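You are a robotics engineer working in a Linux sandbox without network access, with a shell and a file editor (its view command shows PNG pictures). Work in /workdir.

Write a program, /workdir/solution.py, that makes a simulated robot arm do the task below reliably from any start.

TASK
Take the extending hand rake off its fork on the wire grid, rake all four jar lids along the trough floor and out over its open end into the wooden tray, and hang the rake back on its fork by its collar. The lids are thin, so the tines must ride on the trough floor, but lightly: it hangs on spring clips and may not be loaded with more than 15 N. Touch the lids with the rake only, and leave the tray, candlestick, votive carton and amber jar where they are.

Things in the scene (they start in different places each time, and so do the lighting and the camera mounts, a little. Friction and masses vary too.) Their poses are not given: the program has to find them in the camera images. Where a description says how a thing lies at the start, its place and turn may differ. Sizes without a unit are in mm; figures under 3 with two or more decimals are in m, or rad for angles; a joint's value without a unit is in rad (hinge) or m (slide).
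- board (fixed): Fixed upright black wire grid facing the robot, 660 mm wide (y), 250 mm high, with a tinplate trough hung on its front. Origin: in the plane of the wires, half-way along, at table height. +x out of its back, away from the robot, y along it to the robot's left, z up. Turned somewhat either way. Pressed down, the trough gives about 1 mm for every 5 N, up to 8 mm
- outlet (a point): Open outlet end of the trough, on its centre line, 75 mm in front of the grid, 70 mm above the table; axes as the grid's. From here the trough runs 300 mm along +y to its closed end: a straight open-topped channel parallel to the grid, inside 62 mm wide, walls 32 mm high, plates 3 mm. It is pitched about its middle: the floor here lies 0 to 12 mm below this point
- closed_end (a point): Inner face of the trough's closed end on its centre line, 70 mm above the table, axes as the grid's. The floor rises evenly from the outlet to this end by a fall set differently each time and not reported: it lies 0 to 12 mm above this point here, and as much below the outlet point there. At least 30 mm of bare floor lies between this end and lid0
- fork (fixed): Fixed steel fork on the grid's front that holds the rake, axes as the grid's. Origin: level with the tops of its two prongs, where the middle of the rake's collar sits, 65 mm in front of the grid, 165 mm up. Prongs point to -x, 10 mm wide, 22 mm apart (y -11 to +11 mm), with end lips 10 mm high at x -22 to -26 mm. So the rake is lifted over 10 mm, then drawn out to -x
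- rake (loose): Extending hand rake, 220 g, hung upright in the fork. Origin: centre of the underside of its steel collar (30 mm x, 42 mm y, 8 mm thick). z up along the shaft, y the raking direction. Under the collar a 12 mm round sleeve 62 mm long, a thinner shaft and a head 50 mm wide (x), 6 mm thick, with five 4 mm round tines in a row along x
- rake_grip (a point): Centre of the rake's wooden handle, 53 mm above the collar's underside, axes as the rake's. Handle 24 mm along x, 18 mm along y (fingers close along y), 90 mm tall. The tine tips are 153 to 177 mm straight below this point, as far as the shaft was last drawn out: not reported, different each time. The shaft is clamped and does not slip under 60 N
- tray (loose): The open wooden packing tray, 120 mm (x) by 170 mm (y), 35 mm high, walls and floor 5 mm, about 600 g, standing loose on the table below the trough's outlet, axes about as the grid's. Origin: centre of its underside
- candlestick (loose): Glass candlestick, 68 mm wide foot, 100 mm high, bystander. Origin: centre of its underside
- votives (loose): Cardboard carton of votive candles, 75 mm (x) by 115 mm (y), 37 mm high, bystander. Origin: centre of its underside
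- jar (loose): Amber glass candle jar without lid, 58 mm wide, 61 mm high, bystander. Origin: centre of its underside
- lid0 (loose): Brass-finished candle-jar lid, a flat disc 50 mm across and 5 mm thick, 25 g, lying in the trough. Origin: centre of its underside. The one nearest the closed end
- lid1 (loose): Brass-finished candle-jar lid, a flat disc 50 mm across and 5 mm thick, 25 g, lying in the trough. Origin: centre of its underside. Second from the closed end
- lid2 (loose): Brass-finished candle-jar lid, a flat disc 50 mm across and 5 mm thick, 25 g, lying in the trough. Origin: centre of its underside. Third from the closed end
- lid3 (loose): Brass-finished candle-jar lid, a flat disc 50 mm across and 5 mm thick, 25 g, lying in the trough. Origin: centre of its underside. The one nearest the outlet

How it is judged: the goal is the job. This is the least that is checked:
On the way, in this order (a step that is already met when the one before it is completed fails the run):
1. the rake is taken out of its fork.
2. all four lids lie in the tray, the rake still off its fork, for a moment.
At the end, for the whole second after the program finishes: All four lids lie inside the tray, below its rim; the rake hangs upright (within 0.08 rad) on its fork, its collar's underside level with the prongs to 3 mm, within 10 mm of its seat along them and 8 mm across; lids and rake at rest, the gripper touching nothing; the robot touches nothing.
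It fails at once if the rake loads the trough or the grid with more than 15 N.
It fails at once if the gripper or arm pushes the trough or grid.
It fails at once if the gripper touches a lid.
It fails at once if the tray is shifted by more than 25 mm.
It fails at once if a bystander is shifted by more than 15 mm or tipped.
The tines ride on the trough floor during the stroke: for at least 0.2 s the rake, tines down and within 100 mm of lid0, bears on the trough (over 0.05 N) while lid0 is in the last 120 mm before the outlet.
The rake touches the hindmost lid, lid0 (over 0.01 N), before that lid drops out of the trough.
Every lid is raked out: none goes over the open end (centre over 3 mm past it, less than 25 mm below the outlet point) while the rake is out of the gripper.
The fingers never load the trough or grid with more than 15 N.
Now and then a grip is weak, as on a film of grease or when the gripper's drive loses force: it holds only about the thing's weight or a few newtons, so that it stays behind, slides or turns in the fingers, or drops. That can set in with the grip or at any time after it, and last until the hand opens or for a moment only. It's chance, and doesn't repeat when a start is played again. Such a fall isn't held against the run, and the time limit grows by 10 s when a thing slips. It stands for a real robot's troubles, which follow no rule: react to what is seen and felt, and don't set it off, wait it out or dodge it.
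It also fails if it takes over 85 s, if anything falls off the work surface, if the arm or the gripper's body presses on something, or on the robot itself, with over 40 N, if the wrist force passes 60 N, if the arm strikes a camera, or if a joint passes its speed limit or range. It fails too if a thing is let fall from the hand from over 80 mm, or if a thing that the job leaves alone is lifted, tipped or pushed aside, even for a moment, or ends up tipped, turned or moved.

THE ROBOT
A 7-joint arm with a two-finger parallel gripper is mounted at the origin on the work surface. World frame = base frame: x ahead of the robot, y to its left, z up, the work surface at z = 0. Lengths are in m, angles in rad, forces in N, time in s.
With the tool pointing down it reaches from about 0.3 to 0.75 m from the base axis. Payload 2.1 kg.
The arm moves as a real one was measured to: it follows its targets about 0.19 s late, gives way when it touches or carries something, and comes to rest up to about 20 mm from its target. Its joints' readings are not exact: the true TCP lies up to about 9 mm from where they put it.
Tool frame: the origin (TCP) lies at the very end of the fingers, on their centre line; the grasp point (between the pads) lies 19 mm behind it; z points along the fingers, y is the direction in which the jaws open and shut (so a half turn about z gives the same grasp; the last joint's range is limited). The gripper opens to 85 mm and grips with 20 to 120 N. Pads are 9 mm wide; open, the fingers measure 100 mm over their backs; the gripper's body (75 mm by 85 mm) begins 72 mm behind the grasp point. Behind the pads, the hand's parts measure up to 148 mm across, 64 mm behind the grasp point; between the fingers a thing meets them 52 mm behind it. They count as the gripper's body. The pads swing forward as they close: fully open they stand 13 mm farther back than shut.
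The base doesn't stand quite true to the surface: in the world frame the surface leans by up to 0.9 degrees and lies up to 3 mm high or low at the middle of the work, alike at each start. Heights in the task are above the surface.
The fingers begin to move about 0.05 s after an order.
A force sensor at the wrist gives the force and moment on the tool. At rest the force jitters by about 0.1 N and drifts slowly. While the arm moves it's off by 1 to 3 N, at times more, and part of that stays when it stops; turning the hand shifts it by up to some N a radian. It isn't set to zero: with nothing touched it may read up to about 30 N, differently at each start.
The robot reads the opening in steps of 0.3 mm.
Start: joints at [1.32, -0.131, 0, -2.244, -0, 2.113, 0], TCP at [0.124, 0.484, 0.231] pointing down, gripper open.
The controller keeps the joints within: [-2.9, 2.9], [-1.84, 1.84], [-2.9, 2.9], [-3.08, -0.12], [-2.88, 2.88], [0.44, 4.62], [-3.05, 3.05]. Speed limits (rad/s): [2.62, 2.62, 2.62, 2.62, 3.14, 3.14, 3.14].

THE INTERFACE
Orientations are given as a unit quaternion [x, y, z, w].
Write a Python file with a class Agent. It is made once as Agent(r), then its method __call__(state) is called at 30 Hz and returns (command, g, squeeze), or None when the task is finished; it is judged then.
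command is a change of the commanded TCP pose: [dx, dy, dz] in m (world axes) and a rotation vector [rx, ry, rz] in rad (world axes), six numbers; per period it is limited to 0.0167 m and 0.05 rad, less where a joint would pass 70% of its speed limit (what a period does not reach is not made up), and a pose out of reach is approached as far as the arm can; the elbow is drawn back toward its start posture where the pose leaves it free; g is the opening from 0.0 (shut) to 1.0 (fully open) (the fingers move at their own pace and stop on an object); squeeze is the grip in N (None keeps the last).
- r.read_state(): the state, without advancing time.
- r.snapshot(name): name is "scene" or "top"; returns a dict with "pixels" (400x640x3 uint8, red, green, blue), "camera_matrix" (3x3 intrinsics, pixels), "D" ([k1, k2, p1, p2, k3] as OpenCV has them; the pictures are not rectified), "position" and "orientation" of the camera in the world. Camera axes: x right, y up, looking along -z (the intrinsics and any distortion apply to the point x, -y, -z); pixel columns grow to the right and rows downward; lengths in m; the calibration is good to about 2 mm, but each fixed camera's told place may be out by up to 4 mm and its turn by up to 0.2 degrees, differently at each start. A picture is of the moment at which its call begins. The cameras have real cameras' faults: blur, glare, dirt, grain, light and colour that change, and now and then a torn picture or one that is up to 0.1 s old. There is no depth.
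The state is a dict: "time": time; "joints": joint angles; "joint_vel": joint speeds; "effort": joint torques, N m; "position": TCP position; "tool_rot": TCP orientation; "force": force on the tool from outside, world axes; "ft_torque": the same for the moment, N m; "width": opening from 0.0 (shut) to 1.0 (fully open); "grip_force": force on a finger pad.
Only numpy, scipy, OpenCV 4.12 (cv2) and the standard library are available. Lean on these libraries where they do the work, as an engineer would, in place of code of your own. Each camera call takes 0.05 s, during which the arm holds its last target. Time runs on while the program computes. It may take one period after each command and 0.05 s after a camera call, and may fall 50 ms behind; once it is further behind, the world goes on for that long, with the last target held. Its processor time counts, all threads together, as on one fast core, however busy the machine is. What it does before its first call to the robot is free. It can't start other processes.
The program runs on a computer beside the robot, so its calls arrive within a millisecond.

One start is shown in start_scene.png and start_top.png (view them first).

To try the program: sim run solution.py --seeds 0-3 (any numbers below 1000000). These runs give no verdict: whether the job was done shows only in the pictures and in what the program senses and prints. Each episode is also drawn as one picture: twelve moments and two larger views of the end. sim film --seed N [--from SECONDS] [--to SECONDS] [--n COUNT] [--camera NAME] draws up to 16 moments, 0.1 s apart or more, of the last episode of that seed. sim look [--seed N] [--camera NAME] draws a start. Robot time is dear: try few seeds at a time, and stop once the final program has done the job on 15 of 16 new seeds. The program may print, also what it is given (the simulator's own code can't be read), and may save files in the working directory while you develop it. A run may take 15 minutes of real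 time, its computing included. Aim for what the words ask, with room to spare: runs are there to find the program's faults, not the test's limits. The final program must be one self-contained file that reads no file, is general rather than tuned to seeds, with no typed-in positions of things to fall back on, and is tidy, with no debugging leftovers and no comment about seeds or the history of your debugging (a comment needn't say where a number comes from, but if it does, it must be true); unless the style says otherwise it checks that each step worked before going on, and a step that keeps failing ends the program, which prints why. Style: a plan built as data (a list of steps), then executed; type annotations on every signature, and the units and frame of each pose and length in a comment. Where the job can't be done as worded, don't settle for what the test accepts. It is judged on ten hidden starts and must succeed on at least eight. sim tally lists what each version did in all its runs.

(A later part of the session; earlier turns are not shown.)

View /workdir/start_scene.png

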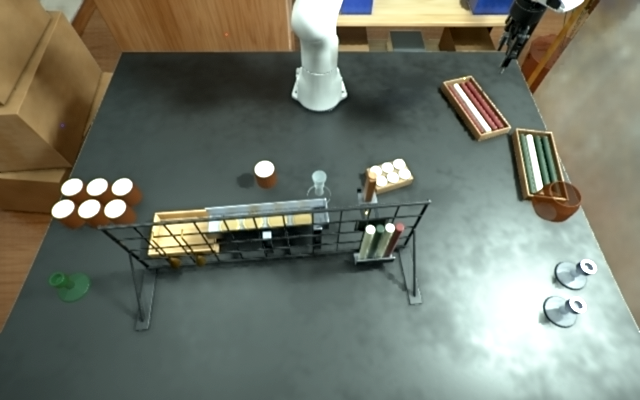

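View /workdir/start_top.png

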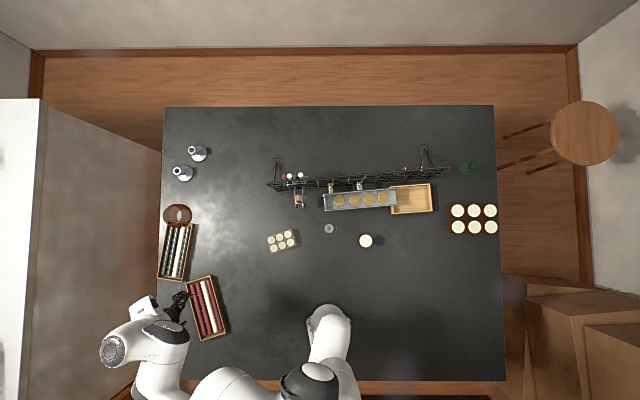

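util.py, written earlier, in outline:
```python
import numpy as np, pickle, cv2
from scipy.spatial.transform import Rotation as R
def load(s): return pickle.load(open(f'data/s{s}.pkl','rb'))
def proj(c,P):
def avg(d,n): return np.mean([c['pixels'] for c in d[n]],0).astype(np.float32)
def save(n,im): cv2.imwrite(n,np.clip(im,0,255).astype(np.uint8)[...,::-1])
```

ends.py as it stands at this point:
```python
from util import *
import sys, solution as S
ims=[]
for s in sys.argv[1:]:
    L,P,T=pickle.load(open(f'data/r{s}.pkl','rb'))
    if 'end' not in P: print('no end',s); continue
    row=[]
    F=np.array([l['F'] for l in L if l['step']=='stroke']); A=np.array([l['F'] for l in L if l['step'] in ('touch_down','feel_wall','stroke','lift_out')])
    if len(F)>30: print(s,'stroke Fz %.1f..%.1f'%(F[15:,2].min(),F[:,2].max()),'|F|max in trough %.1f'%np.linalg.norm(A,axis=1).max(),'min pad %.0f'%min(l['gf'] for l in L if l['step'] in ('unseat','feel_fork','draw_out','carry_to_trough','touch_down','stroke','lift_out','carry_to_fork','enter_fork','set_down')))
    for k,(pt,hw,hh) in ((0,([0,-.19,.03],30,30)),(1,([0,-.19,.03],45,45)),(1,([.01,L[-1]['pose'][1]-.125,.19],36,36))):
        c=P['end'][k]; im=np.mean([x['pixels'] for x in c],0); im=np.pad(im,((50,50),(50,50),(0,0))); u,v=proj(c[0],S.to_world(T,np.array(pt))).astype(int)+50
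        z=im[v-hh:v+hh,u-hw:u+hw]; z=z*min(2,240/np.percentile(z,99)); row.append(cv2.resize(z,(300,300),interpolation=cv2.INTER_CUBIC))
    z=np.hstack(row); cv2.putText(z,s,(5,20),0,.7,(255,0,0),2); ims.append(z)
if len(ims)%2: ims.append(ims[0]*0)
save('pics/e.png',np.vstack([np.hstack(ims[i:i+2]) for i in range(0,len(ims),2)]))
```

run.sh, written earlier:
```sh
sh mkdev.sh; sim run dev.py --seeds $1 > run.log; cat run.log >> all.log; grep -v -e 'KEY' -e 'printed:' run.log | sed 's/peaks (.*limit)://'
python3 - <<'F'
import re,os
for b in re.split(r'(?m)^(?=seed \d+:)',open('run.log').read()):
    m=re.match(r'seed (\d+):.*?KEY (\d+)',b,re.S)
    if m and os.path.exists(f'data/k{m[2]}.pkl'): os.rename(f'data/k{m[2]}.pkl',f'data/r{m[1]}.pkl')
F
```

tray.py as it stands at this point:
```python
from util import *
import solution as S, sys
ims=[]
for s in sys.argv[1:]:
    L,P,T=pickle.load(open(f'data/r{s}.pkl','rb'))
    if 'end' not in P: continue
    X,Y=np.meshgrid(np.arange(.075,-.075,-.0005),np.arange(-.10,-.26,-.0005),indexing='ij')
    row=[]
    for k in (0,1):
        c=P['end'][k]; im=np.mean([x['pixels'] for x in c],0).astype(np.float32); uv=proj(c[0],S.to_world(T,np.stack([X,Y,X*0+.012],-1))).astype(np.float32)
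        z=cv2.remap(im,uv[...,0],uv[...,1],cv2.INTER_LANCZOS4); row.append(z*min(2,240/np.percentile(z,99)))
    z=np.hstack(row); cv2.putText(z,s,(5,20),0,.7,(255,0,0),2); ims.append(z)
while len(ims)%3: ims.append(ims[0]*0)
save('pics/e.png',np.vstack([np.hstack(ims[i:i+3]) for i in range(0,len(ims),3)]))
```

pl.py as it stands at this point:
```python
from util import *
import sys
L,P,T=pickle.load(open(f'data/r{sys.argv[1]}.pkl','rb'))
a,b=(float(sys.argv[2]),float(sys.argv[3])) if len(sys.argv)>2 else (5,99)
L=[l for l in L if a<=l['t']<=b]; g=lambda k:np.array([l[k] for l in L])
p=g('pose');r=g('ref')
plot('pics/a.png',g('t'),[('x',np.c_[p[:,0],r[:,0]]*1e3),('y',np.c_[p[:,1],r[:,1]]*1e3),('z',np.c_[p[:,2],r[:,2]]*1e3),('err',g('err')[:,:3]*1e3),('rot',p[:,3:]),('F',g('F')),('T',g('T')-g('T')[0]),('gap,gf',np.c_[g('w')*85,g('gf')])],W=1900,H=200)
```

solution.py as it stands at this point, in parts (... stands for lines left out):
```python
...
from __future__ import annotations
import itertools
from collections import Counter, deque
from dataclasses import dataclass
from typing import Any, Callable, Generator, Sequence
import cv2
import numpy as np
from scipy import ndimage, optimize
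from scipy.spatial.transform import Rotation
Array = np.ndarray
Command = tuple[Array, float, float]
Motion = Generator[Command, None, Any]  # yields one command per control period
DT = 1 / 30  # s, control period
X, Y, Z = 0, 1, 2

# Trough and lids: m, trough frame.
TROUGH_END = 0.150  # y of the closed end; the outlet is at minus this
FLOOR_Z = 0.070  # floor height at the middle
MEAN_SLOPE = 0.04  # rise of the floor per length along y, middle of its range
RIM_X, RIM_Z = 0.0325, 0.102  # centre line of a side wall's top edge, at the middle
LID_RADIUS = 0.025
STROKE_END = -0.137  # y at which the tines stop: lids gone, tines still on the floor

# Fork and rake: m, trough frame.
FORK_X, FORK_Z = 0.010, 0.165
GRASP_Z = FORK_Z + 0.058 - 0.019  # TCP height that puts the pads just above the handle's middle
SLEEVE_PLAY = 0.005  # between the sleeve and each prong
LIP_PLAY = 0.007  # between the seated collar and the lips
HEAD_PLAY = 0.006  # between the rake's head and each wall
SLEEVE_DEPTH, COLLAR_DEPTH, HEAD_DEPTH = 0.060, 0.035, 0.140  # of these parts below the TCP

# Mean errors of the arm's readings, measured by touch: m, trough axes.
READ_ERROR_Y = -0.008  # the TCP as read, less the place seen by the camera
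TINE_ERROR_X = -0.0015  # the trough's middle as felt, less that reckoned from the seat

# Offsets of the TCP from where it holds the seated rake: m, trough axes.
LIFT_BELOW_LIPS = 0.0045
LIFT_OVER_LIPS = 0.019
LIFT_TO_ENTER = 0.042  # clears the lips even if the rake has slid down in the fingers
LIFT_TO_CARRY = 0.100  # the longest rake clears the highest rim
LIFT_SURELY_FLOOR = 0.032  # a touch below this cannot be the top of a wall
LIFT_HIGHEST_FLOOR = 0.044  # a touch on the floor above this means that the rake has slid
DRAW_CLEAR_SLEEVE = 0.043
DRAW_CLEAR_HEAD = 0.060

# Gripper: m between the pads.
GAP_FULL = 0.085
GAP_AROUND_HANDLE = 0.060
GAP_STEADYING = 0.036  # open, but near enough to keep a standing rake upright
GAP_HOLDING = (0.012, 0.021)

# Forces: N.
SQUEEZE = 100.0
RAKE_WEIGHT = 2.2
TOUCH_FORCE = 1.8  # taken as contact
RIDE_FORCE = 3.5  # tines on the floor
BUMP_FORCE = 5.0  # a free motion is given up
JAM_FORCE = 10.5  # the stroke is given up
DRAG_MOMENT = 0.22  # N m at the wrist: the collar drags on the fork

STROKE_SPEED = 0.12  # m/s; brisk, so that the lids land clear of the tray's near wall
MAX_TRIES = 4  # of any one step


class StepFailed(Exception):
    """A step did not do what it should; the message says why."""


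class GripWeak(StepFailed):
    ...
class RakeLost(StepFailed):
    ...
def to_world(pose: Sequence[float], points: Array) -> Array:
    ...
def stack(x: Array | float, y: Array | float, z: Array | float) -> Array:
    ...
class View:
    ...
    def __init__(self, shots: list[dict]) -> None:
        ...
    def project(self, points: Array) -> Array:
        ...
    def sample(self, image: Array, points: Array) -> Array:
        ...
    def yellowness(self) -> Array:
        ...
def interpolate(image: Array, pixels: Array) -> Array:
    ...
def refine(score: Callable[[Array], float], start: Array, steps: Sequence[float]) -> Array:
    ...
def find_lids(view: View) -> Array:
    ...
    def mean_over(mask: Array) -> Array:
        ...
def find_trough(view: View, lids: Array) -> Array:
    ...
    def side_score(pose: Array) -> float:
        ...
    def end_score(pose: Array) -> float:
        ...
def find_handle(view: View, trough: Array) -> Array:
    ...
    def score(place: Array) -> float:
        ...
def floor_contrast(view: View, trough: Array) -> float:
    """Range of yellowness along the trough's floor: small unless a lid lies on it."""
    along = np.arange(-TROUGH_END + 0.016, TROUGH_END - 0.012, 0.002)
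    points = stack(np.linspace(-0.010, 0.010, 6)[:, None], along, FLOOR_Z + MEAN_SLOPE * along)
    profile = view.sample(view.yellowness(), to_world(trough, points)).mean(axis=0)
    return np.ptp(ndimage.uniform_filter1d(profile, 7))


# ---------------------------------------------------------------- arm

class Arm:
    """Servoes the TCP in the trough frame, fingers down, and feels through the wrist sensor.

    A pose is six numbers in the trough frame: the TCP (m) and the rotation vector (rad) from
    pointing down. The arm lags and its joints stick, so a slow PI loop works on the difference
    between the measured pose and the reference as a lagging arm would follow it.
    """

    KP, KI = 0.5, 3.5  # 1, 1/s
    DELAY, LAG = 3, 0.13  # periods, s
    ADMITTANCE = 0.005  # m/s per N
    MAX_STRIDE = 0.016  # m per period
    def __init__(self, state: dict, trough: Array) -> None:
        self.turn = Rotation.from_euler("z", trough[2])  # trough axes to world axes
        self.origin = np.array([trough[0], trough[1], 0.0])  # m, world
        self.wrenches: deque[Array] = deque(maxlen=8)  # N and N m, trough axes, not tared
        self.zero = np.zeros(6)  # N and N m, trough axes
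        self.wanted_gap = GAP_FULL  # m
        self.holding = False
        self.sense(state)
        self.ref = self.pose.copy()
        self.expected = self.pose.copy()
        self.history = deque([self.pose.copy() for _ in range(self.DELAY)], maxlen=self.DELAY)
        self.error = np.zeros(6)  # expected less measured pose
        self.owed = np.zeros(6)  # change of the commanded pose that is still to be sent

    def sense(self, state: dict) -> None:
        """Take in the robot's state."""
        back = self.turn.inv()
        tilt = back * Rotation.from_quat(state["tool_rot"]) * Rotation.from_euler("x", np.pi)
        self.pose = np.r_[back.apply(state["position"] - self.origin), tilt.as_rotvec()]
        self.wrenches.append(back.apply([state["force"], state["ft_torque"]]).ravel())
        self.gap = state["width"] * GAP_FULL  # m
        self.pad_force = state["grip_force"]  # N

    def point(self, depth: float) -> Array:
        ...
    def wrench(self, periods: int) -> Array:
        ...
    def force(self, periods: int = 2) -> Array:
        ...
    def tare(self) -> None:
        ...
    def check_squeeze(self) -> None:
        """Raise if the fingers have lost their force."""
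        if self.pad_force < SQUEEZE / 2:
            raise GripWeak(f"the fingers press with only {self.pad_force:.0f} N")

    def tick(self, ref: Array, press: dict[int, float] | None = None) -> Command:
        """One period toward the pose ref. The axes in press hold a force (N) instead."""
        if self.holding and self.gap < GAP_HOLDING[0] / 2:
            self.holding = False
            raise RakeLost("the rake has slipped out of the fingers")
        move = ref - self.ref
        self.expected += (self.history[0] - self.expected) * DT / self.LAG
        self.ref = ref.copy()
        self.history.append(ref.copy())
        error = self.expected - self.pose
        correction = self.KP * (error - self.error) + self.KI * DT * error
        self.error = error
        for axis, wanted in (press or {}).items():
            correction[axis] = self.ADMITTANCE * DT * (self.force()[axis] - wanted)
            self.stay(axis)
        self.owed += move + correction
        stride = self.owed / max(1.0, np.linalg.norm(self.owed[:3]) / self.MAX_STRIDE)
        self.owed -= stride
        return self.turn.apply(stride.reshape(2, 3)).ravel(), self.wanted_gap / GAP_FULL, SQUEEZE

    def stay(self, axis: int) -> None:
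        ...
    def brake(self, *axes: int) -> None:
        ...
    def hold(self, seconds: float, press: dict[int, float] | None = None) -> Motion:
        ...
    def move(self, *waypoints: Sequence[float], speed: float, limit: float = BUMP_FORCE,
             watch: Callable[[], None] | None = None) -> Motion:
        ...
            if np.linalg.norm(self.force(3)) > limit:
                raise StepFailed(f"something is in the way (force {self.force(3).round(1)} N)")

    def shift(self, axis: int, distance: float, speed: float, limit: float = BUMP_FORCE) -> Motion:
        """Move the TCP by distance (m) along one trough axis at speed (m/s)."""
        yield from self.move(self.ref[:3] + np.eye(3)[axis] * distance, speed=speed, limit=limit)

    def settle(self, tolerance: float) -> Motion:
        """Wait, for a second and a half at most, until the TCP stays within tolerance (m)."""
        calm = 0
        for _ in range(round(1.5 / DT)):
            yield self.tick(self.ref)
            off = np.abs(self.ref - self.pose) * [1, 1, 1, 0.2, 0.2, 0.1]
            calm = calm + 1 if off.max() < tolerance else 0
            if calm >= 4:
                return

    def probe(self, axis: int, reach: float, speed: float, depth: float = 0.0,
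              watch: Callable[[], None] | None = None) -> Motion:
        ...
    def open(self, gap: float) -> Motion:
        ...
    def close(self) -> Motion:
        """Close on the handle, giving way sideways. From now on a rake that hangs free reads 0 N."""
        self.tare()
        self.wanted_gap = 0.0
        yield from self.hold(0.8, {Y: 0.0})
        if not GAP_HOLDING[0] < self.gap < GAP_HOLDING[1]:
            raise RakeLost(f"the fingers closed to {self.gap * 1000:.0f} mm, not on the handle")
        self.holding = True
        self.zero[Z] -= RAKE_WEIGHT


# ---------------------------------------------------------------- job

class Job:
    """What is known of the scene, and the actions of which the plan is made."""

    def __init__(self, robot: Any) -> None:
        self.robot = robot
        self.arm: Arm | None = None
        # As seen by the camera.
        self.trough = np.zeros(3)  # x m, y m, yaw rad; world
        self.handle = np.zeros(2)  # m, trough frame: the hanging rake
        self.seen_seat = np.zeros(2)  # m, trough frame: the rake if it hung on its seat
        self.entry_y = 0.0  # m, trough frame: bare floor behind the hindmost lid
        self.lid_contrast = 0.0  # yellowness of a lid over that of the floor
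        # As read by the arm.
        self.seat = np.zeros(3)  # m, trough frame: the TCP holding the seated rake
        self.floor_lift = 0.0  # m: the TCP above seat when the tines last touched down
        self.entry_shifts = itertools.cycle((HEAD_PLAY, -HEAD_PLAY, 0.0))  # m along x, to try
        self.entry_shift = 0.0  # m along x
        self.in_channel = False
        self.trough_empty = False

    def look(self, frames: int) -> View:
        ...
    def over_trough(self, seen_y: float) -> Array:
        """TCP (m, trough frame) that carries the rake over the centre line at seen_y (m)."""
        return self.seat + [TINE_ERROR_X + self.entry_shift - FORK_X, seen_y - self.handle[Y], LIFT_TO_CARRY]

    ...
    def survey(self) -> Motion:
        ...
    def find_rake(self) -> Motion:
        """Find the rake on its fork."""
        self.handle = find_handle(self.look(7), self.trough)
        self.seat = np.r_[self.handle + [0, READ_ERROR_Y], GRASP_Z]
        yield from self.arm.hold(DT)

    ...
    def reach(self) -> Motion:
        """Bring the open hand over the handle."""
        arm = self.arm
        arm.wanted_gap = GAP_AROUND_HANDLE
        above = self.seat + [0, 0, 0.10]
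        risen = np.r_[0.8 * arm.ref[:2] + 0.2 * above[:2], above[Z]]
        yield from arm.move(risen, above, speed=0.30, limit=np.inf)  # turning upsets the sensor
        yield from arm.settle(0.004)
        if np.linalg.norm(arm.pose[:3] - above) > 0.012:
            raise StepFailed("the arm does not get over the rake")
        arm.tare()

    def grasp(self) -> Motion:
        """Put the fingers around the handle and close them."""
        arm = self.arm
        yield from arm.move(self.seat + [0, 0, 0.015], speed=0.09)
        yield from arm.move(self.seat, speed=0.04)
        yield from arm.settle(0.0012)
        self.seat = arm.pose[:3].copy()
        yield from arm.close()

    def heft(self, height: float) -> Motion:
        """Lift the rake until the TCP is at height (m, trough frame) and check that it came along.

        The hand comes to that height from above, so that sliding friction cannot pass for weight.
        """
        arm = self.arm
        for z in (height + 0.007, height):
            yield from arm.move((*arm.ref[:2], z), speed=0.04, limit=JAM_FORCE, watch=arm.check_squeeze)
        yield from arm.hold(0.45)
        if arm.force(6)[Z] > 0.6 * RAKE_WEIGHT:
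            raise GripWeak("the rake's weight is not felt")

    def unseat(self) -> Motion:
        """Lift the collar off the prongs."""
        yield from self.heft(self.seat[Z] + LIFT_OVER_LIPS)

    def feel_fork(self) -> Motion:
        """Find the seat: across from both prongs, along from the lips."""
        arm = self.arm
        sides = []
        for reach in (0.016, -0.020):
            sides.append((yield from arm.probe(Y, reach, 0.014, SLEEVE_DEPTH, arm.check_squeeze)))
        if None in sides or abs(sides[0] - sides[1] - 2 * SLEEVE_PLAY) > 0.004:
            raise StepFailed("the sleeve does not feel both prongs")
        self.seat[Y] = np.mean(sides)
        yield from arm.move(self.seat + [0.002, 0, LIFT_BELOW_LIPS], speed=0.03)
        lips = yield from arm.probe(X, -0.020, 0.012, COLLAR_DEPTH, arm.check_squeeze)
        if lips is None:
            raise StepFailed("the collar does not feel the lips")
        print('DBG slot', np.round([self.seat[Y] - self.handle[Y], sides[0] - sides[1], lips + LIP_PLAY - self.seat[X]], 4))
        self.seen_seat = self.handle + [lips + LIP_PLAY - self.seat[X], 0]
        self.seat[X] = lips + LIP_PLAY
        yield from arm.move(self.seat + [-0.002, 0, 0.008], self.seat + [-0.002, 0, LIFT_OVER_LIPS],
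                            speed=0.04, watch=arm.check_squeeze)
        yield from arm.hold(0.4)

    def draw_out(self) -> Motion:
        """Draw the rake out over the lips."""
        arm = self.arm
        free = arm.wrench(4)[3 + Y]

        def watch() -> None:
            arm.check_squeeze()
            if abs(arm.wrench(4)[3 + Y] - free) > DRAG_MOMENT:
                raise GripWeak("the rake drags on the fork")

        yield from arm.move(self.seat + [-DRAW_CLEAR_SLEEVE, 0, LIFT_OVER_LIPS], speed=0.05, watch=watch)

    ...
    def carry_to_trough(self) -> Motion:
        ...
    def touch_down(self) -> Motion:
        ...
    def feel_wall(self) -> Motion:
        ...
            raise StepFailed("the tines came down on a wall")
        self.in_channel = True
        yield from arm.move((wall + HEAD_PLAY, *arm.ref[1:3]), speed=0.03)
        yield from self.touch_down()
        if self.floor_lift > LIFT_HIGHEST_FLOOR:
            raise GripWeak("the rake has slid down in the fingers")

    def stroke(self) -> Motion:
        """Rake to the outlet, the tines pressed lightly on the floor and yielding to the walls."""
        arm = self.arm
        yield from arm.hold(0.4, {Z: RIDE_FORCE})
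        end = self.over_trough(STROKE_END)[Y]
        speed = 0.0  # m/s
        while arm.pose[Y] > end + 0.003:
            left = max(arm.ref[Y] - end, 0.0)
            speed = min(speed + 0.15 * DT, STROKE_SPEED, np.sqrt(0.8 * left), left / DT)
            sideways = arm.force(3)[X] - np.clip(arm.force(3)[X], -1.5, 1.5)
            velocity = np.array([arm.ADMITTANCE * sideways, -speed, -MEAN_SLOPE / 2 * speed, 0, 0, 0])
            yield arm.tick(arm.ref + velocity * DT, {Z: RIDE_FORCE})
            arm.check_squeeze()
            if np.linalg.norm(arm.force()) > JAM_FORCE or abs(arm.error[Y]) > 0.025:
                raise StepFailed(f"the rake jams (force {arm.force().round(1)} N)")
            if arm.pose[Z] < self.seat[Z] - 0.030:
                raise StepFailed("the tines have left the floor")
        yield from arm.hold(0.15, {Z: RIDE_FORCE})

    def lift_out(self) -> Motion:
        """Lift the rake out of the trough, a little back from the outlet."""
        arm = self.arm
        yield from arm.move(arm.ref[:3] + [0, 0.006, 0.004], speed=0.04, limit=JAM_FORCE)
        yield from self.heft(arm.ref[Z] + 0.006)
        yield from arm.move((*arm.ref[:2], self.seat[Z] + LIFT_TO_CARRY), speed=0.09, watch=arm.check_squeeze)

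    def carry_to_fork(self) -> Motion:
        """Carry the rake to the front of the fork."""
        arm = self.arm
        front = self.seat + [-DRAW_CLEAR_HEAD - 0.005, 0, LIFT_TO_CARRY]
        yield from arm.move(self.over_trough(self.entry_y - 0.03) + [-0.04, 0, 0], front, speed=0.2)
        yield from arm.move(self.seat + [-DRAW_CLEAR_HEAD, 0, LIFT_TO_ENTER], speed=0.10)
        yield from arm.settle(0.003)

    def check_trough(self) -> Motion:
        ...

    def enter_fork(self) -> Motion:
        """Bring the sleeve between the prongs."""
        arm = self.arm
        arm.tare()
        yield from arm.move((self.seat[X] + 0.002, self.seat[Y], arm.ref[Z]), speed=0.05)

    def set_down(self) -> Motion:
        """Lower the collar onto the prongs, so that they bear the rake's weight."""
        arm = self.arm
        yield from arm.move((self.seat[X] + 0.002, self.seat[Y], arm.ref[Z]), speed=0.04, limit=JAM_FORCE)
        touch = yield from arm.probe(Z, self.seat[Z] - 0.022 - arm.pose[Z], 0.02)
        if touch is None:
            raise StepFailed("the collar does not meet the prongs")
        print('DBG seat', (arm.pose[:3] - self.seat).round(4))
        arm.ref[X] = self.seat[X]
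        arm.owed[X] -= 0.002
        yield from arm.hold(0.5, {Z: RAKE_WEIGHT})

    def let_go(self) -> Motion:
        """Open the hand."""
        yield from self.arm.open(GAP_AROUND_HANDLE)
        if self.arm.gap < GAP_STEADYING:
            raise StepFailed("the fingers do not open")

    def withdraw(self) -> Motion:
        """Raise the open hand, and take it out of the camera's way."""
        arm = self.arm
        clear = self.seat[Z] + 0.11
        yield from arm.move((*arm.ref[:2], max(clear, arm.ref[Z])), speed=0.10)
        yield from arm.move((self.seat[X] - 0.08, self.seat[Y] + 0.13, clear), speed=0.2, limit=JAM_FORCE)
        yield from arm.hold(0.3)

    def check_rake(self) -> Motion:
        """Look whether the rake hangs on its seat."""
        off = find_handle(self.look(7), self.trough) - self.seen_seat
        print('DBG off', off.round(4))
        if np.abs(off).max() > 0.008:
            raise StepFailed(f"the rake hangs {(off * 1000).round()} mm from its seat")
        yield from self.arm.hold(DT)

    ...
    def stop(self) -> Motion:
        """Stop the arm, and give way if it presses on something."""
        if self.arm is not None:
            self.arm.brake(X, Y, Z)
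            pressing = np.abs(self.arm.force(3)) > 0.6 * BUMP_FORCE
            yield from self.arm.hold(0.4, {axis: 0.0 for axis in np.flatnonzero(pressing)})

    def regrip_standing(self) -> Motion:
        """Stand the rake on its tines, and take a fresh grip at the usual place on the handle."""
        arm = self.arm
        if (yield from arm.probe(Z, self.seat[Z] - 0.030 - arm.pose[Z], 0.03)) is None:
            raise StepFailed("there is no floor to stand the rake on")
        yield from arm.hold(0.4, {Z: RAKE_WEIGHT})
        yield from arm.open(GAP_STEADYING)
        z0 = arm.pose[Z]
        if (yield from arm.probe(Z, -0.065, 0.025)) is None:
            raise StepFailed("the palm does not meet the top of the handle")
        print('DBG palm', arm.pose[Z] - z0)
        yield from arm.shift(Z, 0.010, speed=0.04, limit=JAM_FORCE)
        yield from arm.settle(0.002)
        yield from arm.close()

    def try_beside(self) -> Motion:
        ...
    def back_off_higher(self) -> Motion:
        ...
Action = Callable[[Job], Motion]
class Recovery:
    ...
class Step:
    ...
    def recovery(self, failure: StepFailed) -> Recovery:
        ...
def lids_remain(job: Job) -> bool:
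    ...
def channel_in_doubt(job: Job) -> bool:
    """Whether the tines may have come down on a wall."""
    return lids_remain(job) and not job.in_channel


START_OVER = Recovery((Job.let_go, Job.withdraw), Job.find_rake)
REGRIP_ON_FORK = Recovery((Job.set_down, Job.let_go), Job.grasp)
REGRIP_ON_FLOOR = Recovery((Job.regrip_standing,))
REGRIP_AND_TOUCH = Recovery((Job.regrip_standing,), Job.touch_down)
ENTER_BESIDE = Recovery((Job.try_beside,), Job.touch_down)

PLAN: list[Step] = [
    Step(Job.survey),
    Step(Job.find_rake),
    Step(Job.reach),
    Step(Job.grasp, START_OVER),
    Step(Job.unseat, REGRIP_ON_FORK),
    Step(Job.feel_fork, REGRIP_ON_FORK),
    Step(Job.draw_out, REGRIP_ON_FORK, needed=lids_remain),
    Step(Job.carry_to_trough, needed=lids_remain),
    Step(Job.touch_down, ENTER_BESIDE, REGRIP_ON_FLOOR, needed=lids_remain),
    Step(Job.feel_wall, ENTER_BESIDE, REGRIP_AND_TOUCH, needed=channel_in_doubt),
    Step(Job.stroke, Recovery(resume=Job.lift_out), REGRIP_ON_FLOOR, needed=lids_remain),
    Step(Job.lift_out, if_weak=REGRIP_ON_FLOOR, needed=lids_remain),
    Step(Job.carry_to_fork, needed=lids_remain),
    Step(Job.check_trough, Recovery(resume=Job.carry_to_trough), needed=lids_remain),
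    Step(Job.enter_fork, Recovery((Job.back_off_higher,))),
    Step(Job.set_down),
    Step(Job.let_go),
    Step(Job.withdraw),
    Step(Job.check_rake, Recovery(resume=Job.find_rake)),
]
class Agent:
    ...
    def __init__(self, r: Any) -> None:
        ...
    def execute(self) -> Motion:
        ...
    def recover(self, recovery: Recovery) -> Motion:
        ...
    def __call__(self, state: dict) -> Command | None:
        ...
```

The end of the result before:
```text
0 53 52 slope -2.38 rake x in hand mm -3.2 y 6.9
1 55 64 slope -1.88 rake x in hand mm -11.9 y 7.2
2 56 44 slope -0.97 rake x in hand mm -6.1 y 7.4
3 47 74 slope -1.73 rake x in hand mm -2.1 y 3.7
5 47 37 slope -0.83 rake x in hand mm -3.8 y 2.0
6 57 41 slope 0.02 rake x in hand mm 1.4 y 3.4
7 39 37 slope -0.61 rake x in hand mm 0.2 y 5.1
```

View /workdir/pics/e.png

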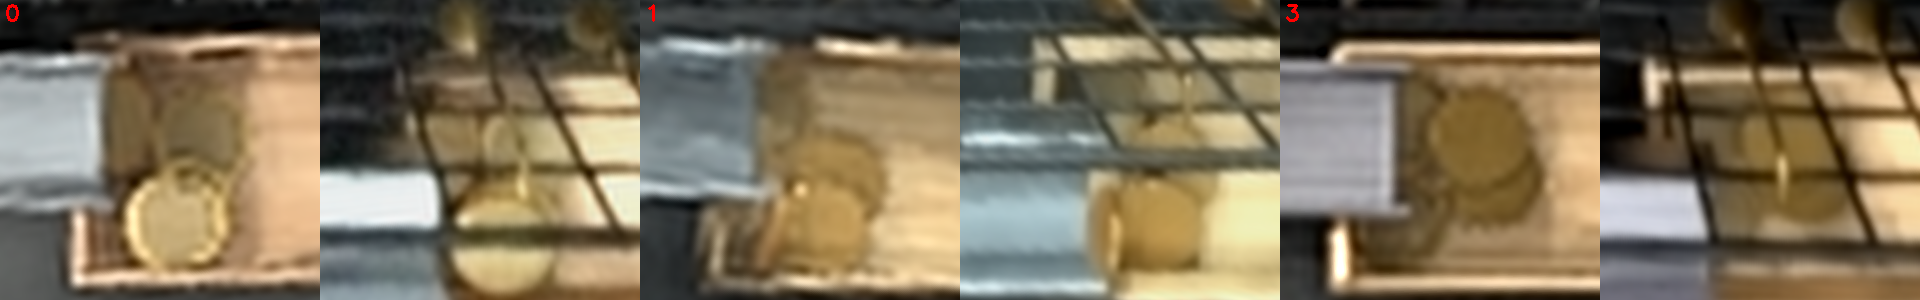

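```bash
cd /workdir; which gcc cc g++ clang tcc rustc go; python3 -m pip list 2>/dev/null | head -20; cat > drop2d.py <<'E'
import numpy as np
# planar lid tipping over the outlet edge, pushed from behind at v until it runs away
def run(v,H,mu=.3):
    r,t,g=.025,.005,9.81; I=r*r/4+t*t/12; dt=2e-5
    x,z,th,vx,vz,w=-.003,t/2,0.,v,0.,0.; xp=x-r
    while True:
        c,s=np.cos(th),np.sin(th); F=np.array([0,-g]); T=0
        def con(p,n,d,vs=(0,0)):
            nonlocal F,T
            a=p-[x,z]; u=np.array([vx+w*a[1],vz-w*a[0]])-vs; N=max(0,2e5*d-300*u@n); tt=np.array([n[1],-n[0]])
            f=N*n-tt*mu*N*np.tanh(u@tt/.005); F=F+f; T+=a[1]*f[0]-a[0]*f[1]
        e=np.array([c,-s]); n=np.array([s,c]); rel=-np.array([x,z])
        if abs(rel@e)<r and -t/2<rel@n<0: con(np.zeros(2),n,rel@n+t/2)
        for k in (-1,1):
            p=np.array([x,z])-r*e+k*t/2*n
            if p[0]<0 and -.002<p[1]<0: con(p,np.array([0,1.]),-p[1])
            if p[0]<xp and 0<p[1]+1e-4<t: con(p,np.array([1.,0]),xp-p[0],(v,0))
        vx+=F[0]*dt;vz+=F[1]*dt;w+=T/I*dt;x+=vx*dt;z+=vz*dt;th+=w*dt;xp+=v*dt
        if z-r*abs(s)-t/2*abs(c)<-H:
            L=I*w+vx*r*s+vz*r*c
            return '%3.0f° x%2.0f L%5.1f'%(np.degrees(th),x*1e3,L*1e3)
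for v in (.02,.045,.08,.12,.18,.25,.35):
    print(v,[run(v,H) for H in (.065,.055,.045,.038)])
E
python3 drop2d.py
```

```text
0.02 ['113° x10 L 12.8', '101° x 9 L  7.7', ' 87° x 8 L  3.5', ' 76° x 8 L  1.2']
0.045 ['113° x11 L 12.6', ' 99° x10 L  7.2', ' 85° x 9 L  2.7', ' 73° x 8 L  0.5']
0.08 [' 98° x14 L  7.7', ' 86° x13 L  3.4', ' 73° x12 L  0.0', ' 64° x11 L -1.5']
0.12 [' 86° x19 L  3.5', ' 75° x17 L  0.3', ' 64° x16 L -2.0', ' 56° x15 L -3.0']
0.18 [' 72° x25 L -0.6', ' 64° x23 L -2.7', ' 55° x21 L -4.0', ' 49° x20 L -4.5']
0.25 [' 62° x33 L -3.6', ' 55° x31 L -4.8', ' 48° x28 L -5.5', ' 42° x26 L -5.6']
0.35 [' 52° x44 L -6.2', ' 46° x41 L -6.8', ' 40° x37 L -6.9', ' 36° x34 L -6.8']
which: no gcc in (/usr/local/sbin:/usr/local/bin:/usr/sbin:/usr/bin:/sbin:/bin)
which: no cc in (/usr/local/sbin:/usr/local/bin:/usr/sbin:/usr/bin:/sbin:/bin)
which: no g++ in (/usr/local/sbin:/usr/local/bin:/usr/sbin:/usr/bin:/sbin:/bin)
which: no clang in (/usr/local/sbin:/usr/local/bin:/usr/sbin:/usr/bin:/sbin:/bin)
which: no tcc in (/usr/local/sbin:/usr/local/bin:/usr/sbin:/usr/bin:/sbin:/bin)
which: no rustc in (/usr/local/sbin:/usr/local/bin:/usr/sbin:/usr/bin:/sbin:/bin)
which: no go in (/usr/local/sbin:/usr/local/bin:/usr/sbin:/usr/bin:/sbin:/bin)
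```

```bash
cd /workdir; python3 - <<'E'
s=open('solution.py').read()
def rep(a,b):
    global s
    assert s.count(a)==1,(s.count(a),a); s=s.replace(a,b)
def between(a,b,new):
    global s
    i=s.index(a); j=s.index(b,i); s=s[:i]+new+s[j:]
rep("STROKE_END = -0.137  # y at which the tines stop: lids gone, tines still on the floor\n",
"LAST_STOP = -0.085  # y beyond which the tines can no longer be stopped on the floor\nFOLLOW_THROUGH = 0.045  # how far past the outlet the stroke runs out\n")
rep("LIP_PLAY = 0.007  # between the seated collar and the lips\n","")
rep("SLEEVE_DEPTH, COLLAR_DEPTH, HEAD_DEPTH = 0.060, 0.035, 0.140  # of these parts below the TCP","SLEEVE_DEPTH, HEAD_DEPTH = 0.060, 0.140  # of these parts below the TCP\nHAND_TRAVEL = 0.027  # the open hand goes this far below its grasp before it meets the rake")
rep("LIFT_BELOW_LIPS = 0.0045\n","")
rep("TINE_ERROR_X = -0.0015  # the trough's middle as felt, less that reckoned from the seat","TINE_ERROR_X = -0.0005  # the trough's middle as felt, less that reckoned from the seat")
rep("SQUEEZE = 100.0\n","SQUEEZE, LIGHT_SQUEEZE = 100.0, 20.0\n")
rep("RIDE_FORCE = 3.5  # tines on the floor\n","RIDE_FORCE = 3.5  # tines on the floor\nPROOF_FORCE = 6.0  # tines on the floor: a sound grip does not slide\n")
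rep("JAM_FORCE = 10.5","JAM_FORCE = 11.5")
rep("STROKE_SPEED = 0.12  # m/s; brisk, so that the lids land clear of the tray's near wall\n",
"# A lid that leaves the outlet at half this speed lands on its edge, and may stay standing.\nSTROKE_SPEED, STROKE_ACCELERATION = 0.22, 0.22  # m/s, m/s^2\n")
rep("    ADMITTANCE = 0.005  # m/s per N\n","    ADMITTANCE, GIVE = 0.006, 0.0005  # m/s per N, m per N\n")
rep("        self.holding = False\n        self.sense(state)","        self.squeeze = SQUEEZE  # N\n        self.holding = False\n        self.least_pad_force = SQUEEZE  # N, since the fingers closed\n        self.sense(state)")
rep("""        self.pad_force = state["grip_force"]  # N\n""","""        self.least_pad_force = min(self.least_pad_force, state["grip_force"])\n""")
between('        """Raise if the fingers have lost','    def tick','''        """Raise if the fingers have lost force since they closed, even for a moment."""
        if self.least_pad_force < 0.85 * SQUEEZE:
            raise GripWeak(f"the grip fell to {self.least_pad_force:.0f} N")

''')
rep("""            correction[axis] = self.ADMITTANCE * DT * (self.force()[axis] - wanted)
""","""            change = (self.wrenches[-1][axis] - self.wrenches[-3][axis]) / 2
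            correction[axis] = self.ADMITTANCE * DT * (self.force()[axis] - wanted) + self.GIVE * change
""")
rep("self.wanted_gap / GAP_FULL, SQUEEZE","self.wanted_gap / GAP_FULL, self.squeeze")
between('''        """Close on the handle, giving''','# ---------------------------------------------------------------- job','''        """Close on the handle, giving way sideways; squeeze only if it is between the pads.

        From then on a rake that hangs free in the fingers reads 0 N.
        """
        self.tare()
        self.wanted_gap, self.squeeze = GAP_HOLDING[0] - 0.002, LIGHT_SQUEEZE
        yield from self.hold(0.6, {Y: 0.0})
        if not GAP_HOLDING[0] < self.gap < GAP_HOLDING[1]:
            raise RakeLost(f"the fingers closed to {self.gap * 1000:.0f} mm, not on the handle")
        self.wanted_gap, self.squeeze = 0.0, SQUEEZE
        yield from self.hold(0.3, {Y: 0.0})
        self.holding, self.least_pad_force = True, SQUEEZE
        self.zero[Z] -= RAKE_WEIGHT


''')
rep("GAP_HOLDING = (0.012, 0.021)","GAP_HOLDING = (0.014, 0.022)")
rep("        self.seen_seat = np.zeros(2)  # m, trough frame: the rake if it hung on its seat\n","        self.home: Array | None = None  # m, trough frame: the rake as it hung at the start\n")
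rep("""        self.seat = np.r_[self.handle + [0, READ_ERROR_Y], GRASP_Z]
""","""        if self.home is None:
            self.home = self.handle
        self.grasp_at = np.r_[self.handle + [0, READ_ERROR_Y], GRASP_Z]
""")
rep("        self.seat = np.zeros(3)  # m, trough frame: the TCP holding the seated rake\n","        self.grasp_at = np.zeros(3)  # m, trough frame: the TCP around the hanging rake's handle\n        self.seat = np.zeros(3)  # m, trough frame: the TCP holding the rake at home\n")
rep("seen_y - self.handle[Y]","seen_y - self.home[Y]")
rep("above = self.seat + [0, 0, 0.10]","above = self.grasp_at + [0, 0, 0.10]")
between("        yield from arm.move(self.seat + [0, 0, 0.015]","    def heft",'''        yield from arm.move(np.maximum(self.grasp_at, [-np.inf, -np.inf, min(arm.ref[Z], GRASP_Z + 0.015)]), speed=0.09)
        yield from arm.move(self.grasp_at, speed=0.04)
        yield from arm.settle(0.0012)
        self.seat = arm.pose[:3] + [self.home[X] - self.handle[X], 0, 0]
        yield from arm.close()

''')
rep("""        yield from arm.move(np.maximum(self.grasp_at, [-np.inf, -np.inf, min(arm.ref[Z], GRASP_Z + 0.015)]), speed=0.09)
""","""        if arm.ref[Z] > GRASP_Z + 0.030:
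            yield from arm.move(self.grasp_at + [0, 0, 0.015], speed=0.09)
""")
rep("        yield from arm.hold(0.45)\n","        yield from arm.hold(0.45)\n        arm.check_squeeze()\n")
between("    def feel_fork","    def draw_out",'''    def feel_prongs(self) -> Motion:
        """Find the middle of the fork by touching both prongs with the sleeve."""
        arm = self.arm
        sides = []
        for reach in (0.016, -0.020):
            sides.append((yield from arm.probe(Y, reach, 0.014, SLEEVE_DEPTH, arm.check_squeeze)))
        if None in sides or abs(sides[0] - sides[1] - 2 * SLEEVE_PLAY) > 0.004:
            raise StepFailed("the sleeve does not feel both prongs")
        self.seat[Y] = np.mean(sides)
        print('DBG slot', np.round([self.seat[Y] - self.home[Y], sides[0] - sides[1]], 4))
        yield from arm.move(self.seat + [0, 0, LIFT_OVER_LIPS], speed=0.03, watch=arm.check_squeeze)
        yield from arm.hold(0.4)

''')
between("    def stroke","    def carry_to_fork",'''    def prove_grip(self) -> Motion:
        """Press the tines on the floor, and check that the handle does not slide."""
        arm = self.arm
        yield from arm.hold(0.3, {Z: RIDE_FORCE})
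        start = arm.pose[Z]
        yield from arm.hold(0.6, {Z: PROOF_FORCE})
        yield from arm.hold(0.4, {Z: RIDE_FORCE})
        print('DBG proof', round(start - arm.pose[Z], 4))
        arm.check_squeeze()
        if start - arm.pose[Z] > 0.003:
            raise GripWeak("the handle slides in the fingers")

    def stroke(self) -> Motion:
        """Rake through the outlet, the tines pressed lightly on the floor and yielding to the walls."""
        arm = self.arm
        outlet, last_stop = self.over_trough(-TROUGH_END)[Y], self.over_trough(LAST_STOP)[Y]
        speed = 0.0  # m/s
        while (left := arm.ref[Y] - outlet + FOLLOW_THROUGH) > 0.001:
            speed = min(speed + STROKE_ACCELERATION * DT, STROKE_SPEED, np.sqrt(1.6 * left), left / DT)
            sideways = arm.force(3)[X] - np.clip(arm.force(3)[X], -1.5, 1.5)
            on_floor = arm.pose[Y] > outlet + LID_RADIUS
            climb = -MEAN_SLOPE * speed if on_floor else 0.05  # m/s
            velocity = np.array([arm.ADMITTANCE * sideways, -speed, climb, 0, 0, 0])
            yield arm.tick(arm.ref + velocity * DT, {Z: RIDE_FORCE} if on_floor else None)
            if arm.pose[Y] > last_stop:
                arm.check_squeeze()
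            if np.linalg.norm(arm.force()) > JAM_FORCE or abs(arm.error[Y]) > 0.025:
                raise StepFailed(f"the rake jams (force {arm.force().round(1)} N)")

    def lift_out(self) -> Motion:
        """Raise the rake above the trough's walls."""
        arm = self.arm
        yield from arm.move((*arm.ref[:2], self.seat[Z] + LIFT_TO_CARRY), speed=0.10, limit=JAM_FORCE)

''')
between("    def set_down","    def let_go",'''    def set_down(self) -> Motion:
        """Lower the collar onto the prongs, so that they bear the rake's weight."""
        arm = self.arm
        touch = yield from arm.probe(Z, self.seat[Z] - HAND_TRAVEL - arm.pose[Z], 0.02)
        if touch is None:
            raise StepFailed("the collar does not meet the prongs")
        print('DBG seat', (arm.pose[:3] - self.seat).round(4))
        yield from arm.hold(0.5, {Z: RAKE_WEIGHT})

''')
rep("self.trough) - self.seen_seat","self.trough) - self.home")
rep("""        clear = self.seat[Z] + 0.11
""","""        clear = GRASP_Z + 0.11
""")
rep("(self.seat[X] - 0.08, self.seat[Y] + 0.13, clear)","(*(self.home + [-0.08, 0.12]), clear)")
rep("    def regrip_standing",'''    def back_over_seat(self) -> Motion:
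        """Bring the hand back over the seat, at the height it has."""
        arm = self.arm
        yield from arm.move((self.seat[X] + 0.002, self.seat[Y], arm.ref[Z]), speed=0.04, limit=JAM_FORCE)

    def regrip_standing''')
rep("""arm.probe(Z, -0.065, 0.025)) is None:
            raise StepFailed("the palm does not meet the top of the handle")""","""arm.probe(Z, -0.085, 0.025)) is None:
            raise StepFailed("the open hand does not meet the standing rake")""")
rep("arm.shift(Z, 0.010, speed=0.04, limit=JAM_FORCE)","arm.move(arm.ref[:3] + [0, 0, HAND_TRAVEL], speed=0.05, limit=JAM_FORCE)")
between("    def shift","    def settle","")
between("REGRIP_ON_FLOOR =","class Agent",'''PUT_BACK = Recovery((Job.back_over_seat, Job.set_down, Job.let_go, Job.withdraw), Job.find_rake)
REGRIP_ON_FLOOR = Recovery((Job.regrip_standing,), Job.touch_down)
ENTER_BESIDE = Recovery((Job.try_beside,), Job.touch_down)

PLAN: list[Step] = [
    Step(Job.survey),
    Step(Job.find_rake),
    Step(Job.reach),
    Step(Job.grasp, START_OVER),
    Step(Job.unseat, REGRIP_ON_FORK),
    Step(Job.feel_prongs, PUT_BACK),
    Step(Job.draw_out, PUT_BACK, needed=lids_remain),
    Step(Job.carry_to_trough, needed=lids_remain),
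    Step(Job.touch_down, ENTER_BESIDE, REGRIP_ON_FLOOR, needed=lids_remain),
    Step(Job.feel_wall, ENTER_BESIDE, REGRIP_ON_FLOOR, needed=channel_in_doubt),
    Step(Job.prove_grip, REGRIP_ON_FLOOR, needed=lids_remain),
    Step(Job.stroke, Recovery(resume=Job.lift_out), REGRIP_ON_FLOOR, needed=lids_remain),
    Step(Job.lift_out, needed=lids_remain),
    Step(Job.carry_to_fork, needed=lids_remain),
    Step(Job.check_trough, Recovery(resume=Job.carry_to_trough), needed=lids_remain),
    Step(Job.enter_fork, Recovery((Job.back_off_higher,))),
    Step(Job.set_down),
    Step(Job.let_go),
    Step(Job.withdraw),
    Step(Job.check_rake, Recovery(resume=Job.find_rake)),
]


''')
open('solution.py','w').write(s)
E
sed -i "s/'feel_fork'/'feel_prongs'/" ends.py
cat > st.py <<'E'
from util import *
import sys
ims=[]
for s in sys.argv[1:]:
    L,P,T=pickle.load(open(f'data/r{s}.pkl','rb'))
    i=[k for k,l in enumerate(L) if l['step']=='stroke']; L=L[i[0]-40:i[-1]+30]; g=lambda k:np.array([l[k] for l in L]); p=g('pose'); t=g('t'); v=np.gradient(p[:,1],t)
    plot('pics/t.png',t,[('F '+s,g('F')),('z',p[:,2]*1e3),('y',p[:,1]*1e3),('v',-v),('tip x',(p[:,0]-.15*p[:,4])*1e3),('rot',p[:,3:])],W=480,H=200); ims.append(cv2.imread('pics/t.png'))
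cv2.imwrite('pics/a.png',np.hstack(ims))
E
bash run.sh 0-3; python3 ends.py 0 1 2 3; python3 tray.py 0 1 2 3; python3 st.py 0 1 2 3
```

View /workdir/pics/a.png

View /workdir/pics/e.png

```text
seed 0: ran (61.36 s, 0.06 s of it while the program computed)
   {'wrist_N': 3.48, 'joint_speed': 0.32}
    unseat failed: the grip fell to 51 N
    DBG seat [0.0003 0.0001 0.0007]
    feel_prongs failed: the grip fell to 31 N
    DBG seat [0.0023 0.0003 0.004 ]
    DBG slot [-0.0077  0.0107]
    DBG floor 0.0348
    DBG floor 0.0346
    DBG proof 0.0007
    DBG left 0.01213096
    DBG seat [ 0.002  -0.      0.0007]
    DBG off [0.0022 0.0014]
    Done: the trough is empty and the rake hangs on its fork.
    steps survey@0.0 find_rake@0.4 reach@0.8 grasp@4.9 unseat@8.9 grasp@10.5 unseat@11.9 feel_prongs@13.8 find_rake@20.1 reach@20.5 grasp@22.2 unseat@26.0 feel_prongs@28.0 draw_out@30.6 carry_to_trough@31.7 touch_down@35.8 feel_wall@38.3 prove_grip@42.3 stroke@43.6 lift_out@45.6 carry_to_fork@46.7 check_trough@51.0 enter_fork@51.4 set_down@53.0 let_go@55.7 withdraw@56.3 check_rake@59.4
seed 1: ran (39.85 s)
   {'wrist_N': 4.88, 'joint_speed': 0.3}
    DBG slot [-0.0149  0.0108]
    DBG floor 0.0184
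    DBG proof 0.0005
    DBG left 0.032586247
    DBG seat [ 0.0022 -0.0003  0.001 ]
    DBG off [ 0.0016 -0.0004]
    Done: the trough is empty and the rake hangs on its fork.
    steps survey@0.0 find_rake@0.4 reach@0.8 grasp@5.0 unseat@9.0 feel_prongs@11.0 draw_out@13.4 carry_to_trough@14.6 touch_down@17.9 prove_grip@21.0 stroke@22.3 lift_out@24.3 carry_to_fork@25.5 check_trough@29.5 enter_fork@29.9 set_down@31.5 let_go@34.2 withdraw@34.8 check_rake@37.9
seed 2: ran (40.26 s, 0.11 s of it while the program computed)
   {'wrist_N': 3.65, 'joint_speed': 0.3}
    DBG slot [-0.0074  0.0108]
    DBG floor 0.0282
    DBG proof 0.0006
    DBG left 0.050494224
    DBG seat [ 0.0021 -0.      0.0008]
    DBG off [0.0025 0.0028]
    Done: the trough is empty and the rake hangs on its fork.
    steps survey@0.0 find_rake@0.4 reach@0.8 grasp@5.2 unseat@9.3 feel_prongs@11.3 draw_out@14.2 carry_to_trough@15.4 touch_down@18.6 prove_grip@21.4 stroke@22.7 lift_out@24.8 carry_to_fork@25.9 check_trough@29.9 enter_fork@30.3 set_down@31.9 let_go@34.6 withdraw@35.2 check_rake@38.2
seed 3: ran (39.74 s, 0.06 s of it while the program computed)
   {'wrist_N': 5.24, 'joint_speed': 0.31}
    DBG slot [-0.0062  0.0108]
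    DBG floor 0.0154
    DBG proof 0.0005
    DBG left 0.028766472
    DBG seat [ 0.0026 -0.0002  0.0002]
    DBG off [0.0032 0.    ]
    Done: the trough is empty and the rake hangs on its fork.
    steps survey@0.0 find_rake@0.4 reach@0.8 grasp@4.0 unseat@8.1 feel_prongs@10.0 draw_out@13.0 carry_to_trough@14.2 touch_down@17.6 prove_grip@20.8 stroke@22.1 lift_out@24.2 carry_to_fork@25.3 check_trough@29.3 enter_fork@29.7 set_down@31.3 let_go@34.1 withdraw@34.7 check_rake@37.8
seed 0 drawn, picture: /workdir/pics/film_41_0.png
seed 1 drawn, picture: /workdir/pics/film_41_1.png
seed 2 drawn, picture: /workdir/pics/film_41_2.png
seed 3 drawn, picture: /workdir/pics/film_41_3.png
4 run
0 stroke Fz -1.1..5.1 |F|max in trough 5.3 min pad 0
1 stroke Fz 0.4..5.9 |F|max in trough 6.8 min pad 98
2 stroke Fz -1.0..5.0 |F|max in trough 5.4 min pad 97
3 stroke Fz -0.1..6.0 |F|max in trough 7.1 min pad 97
```

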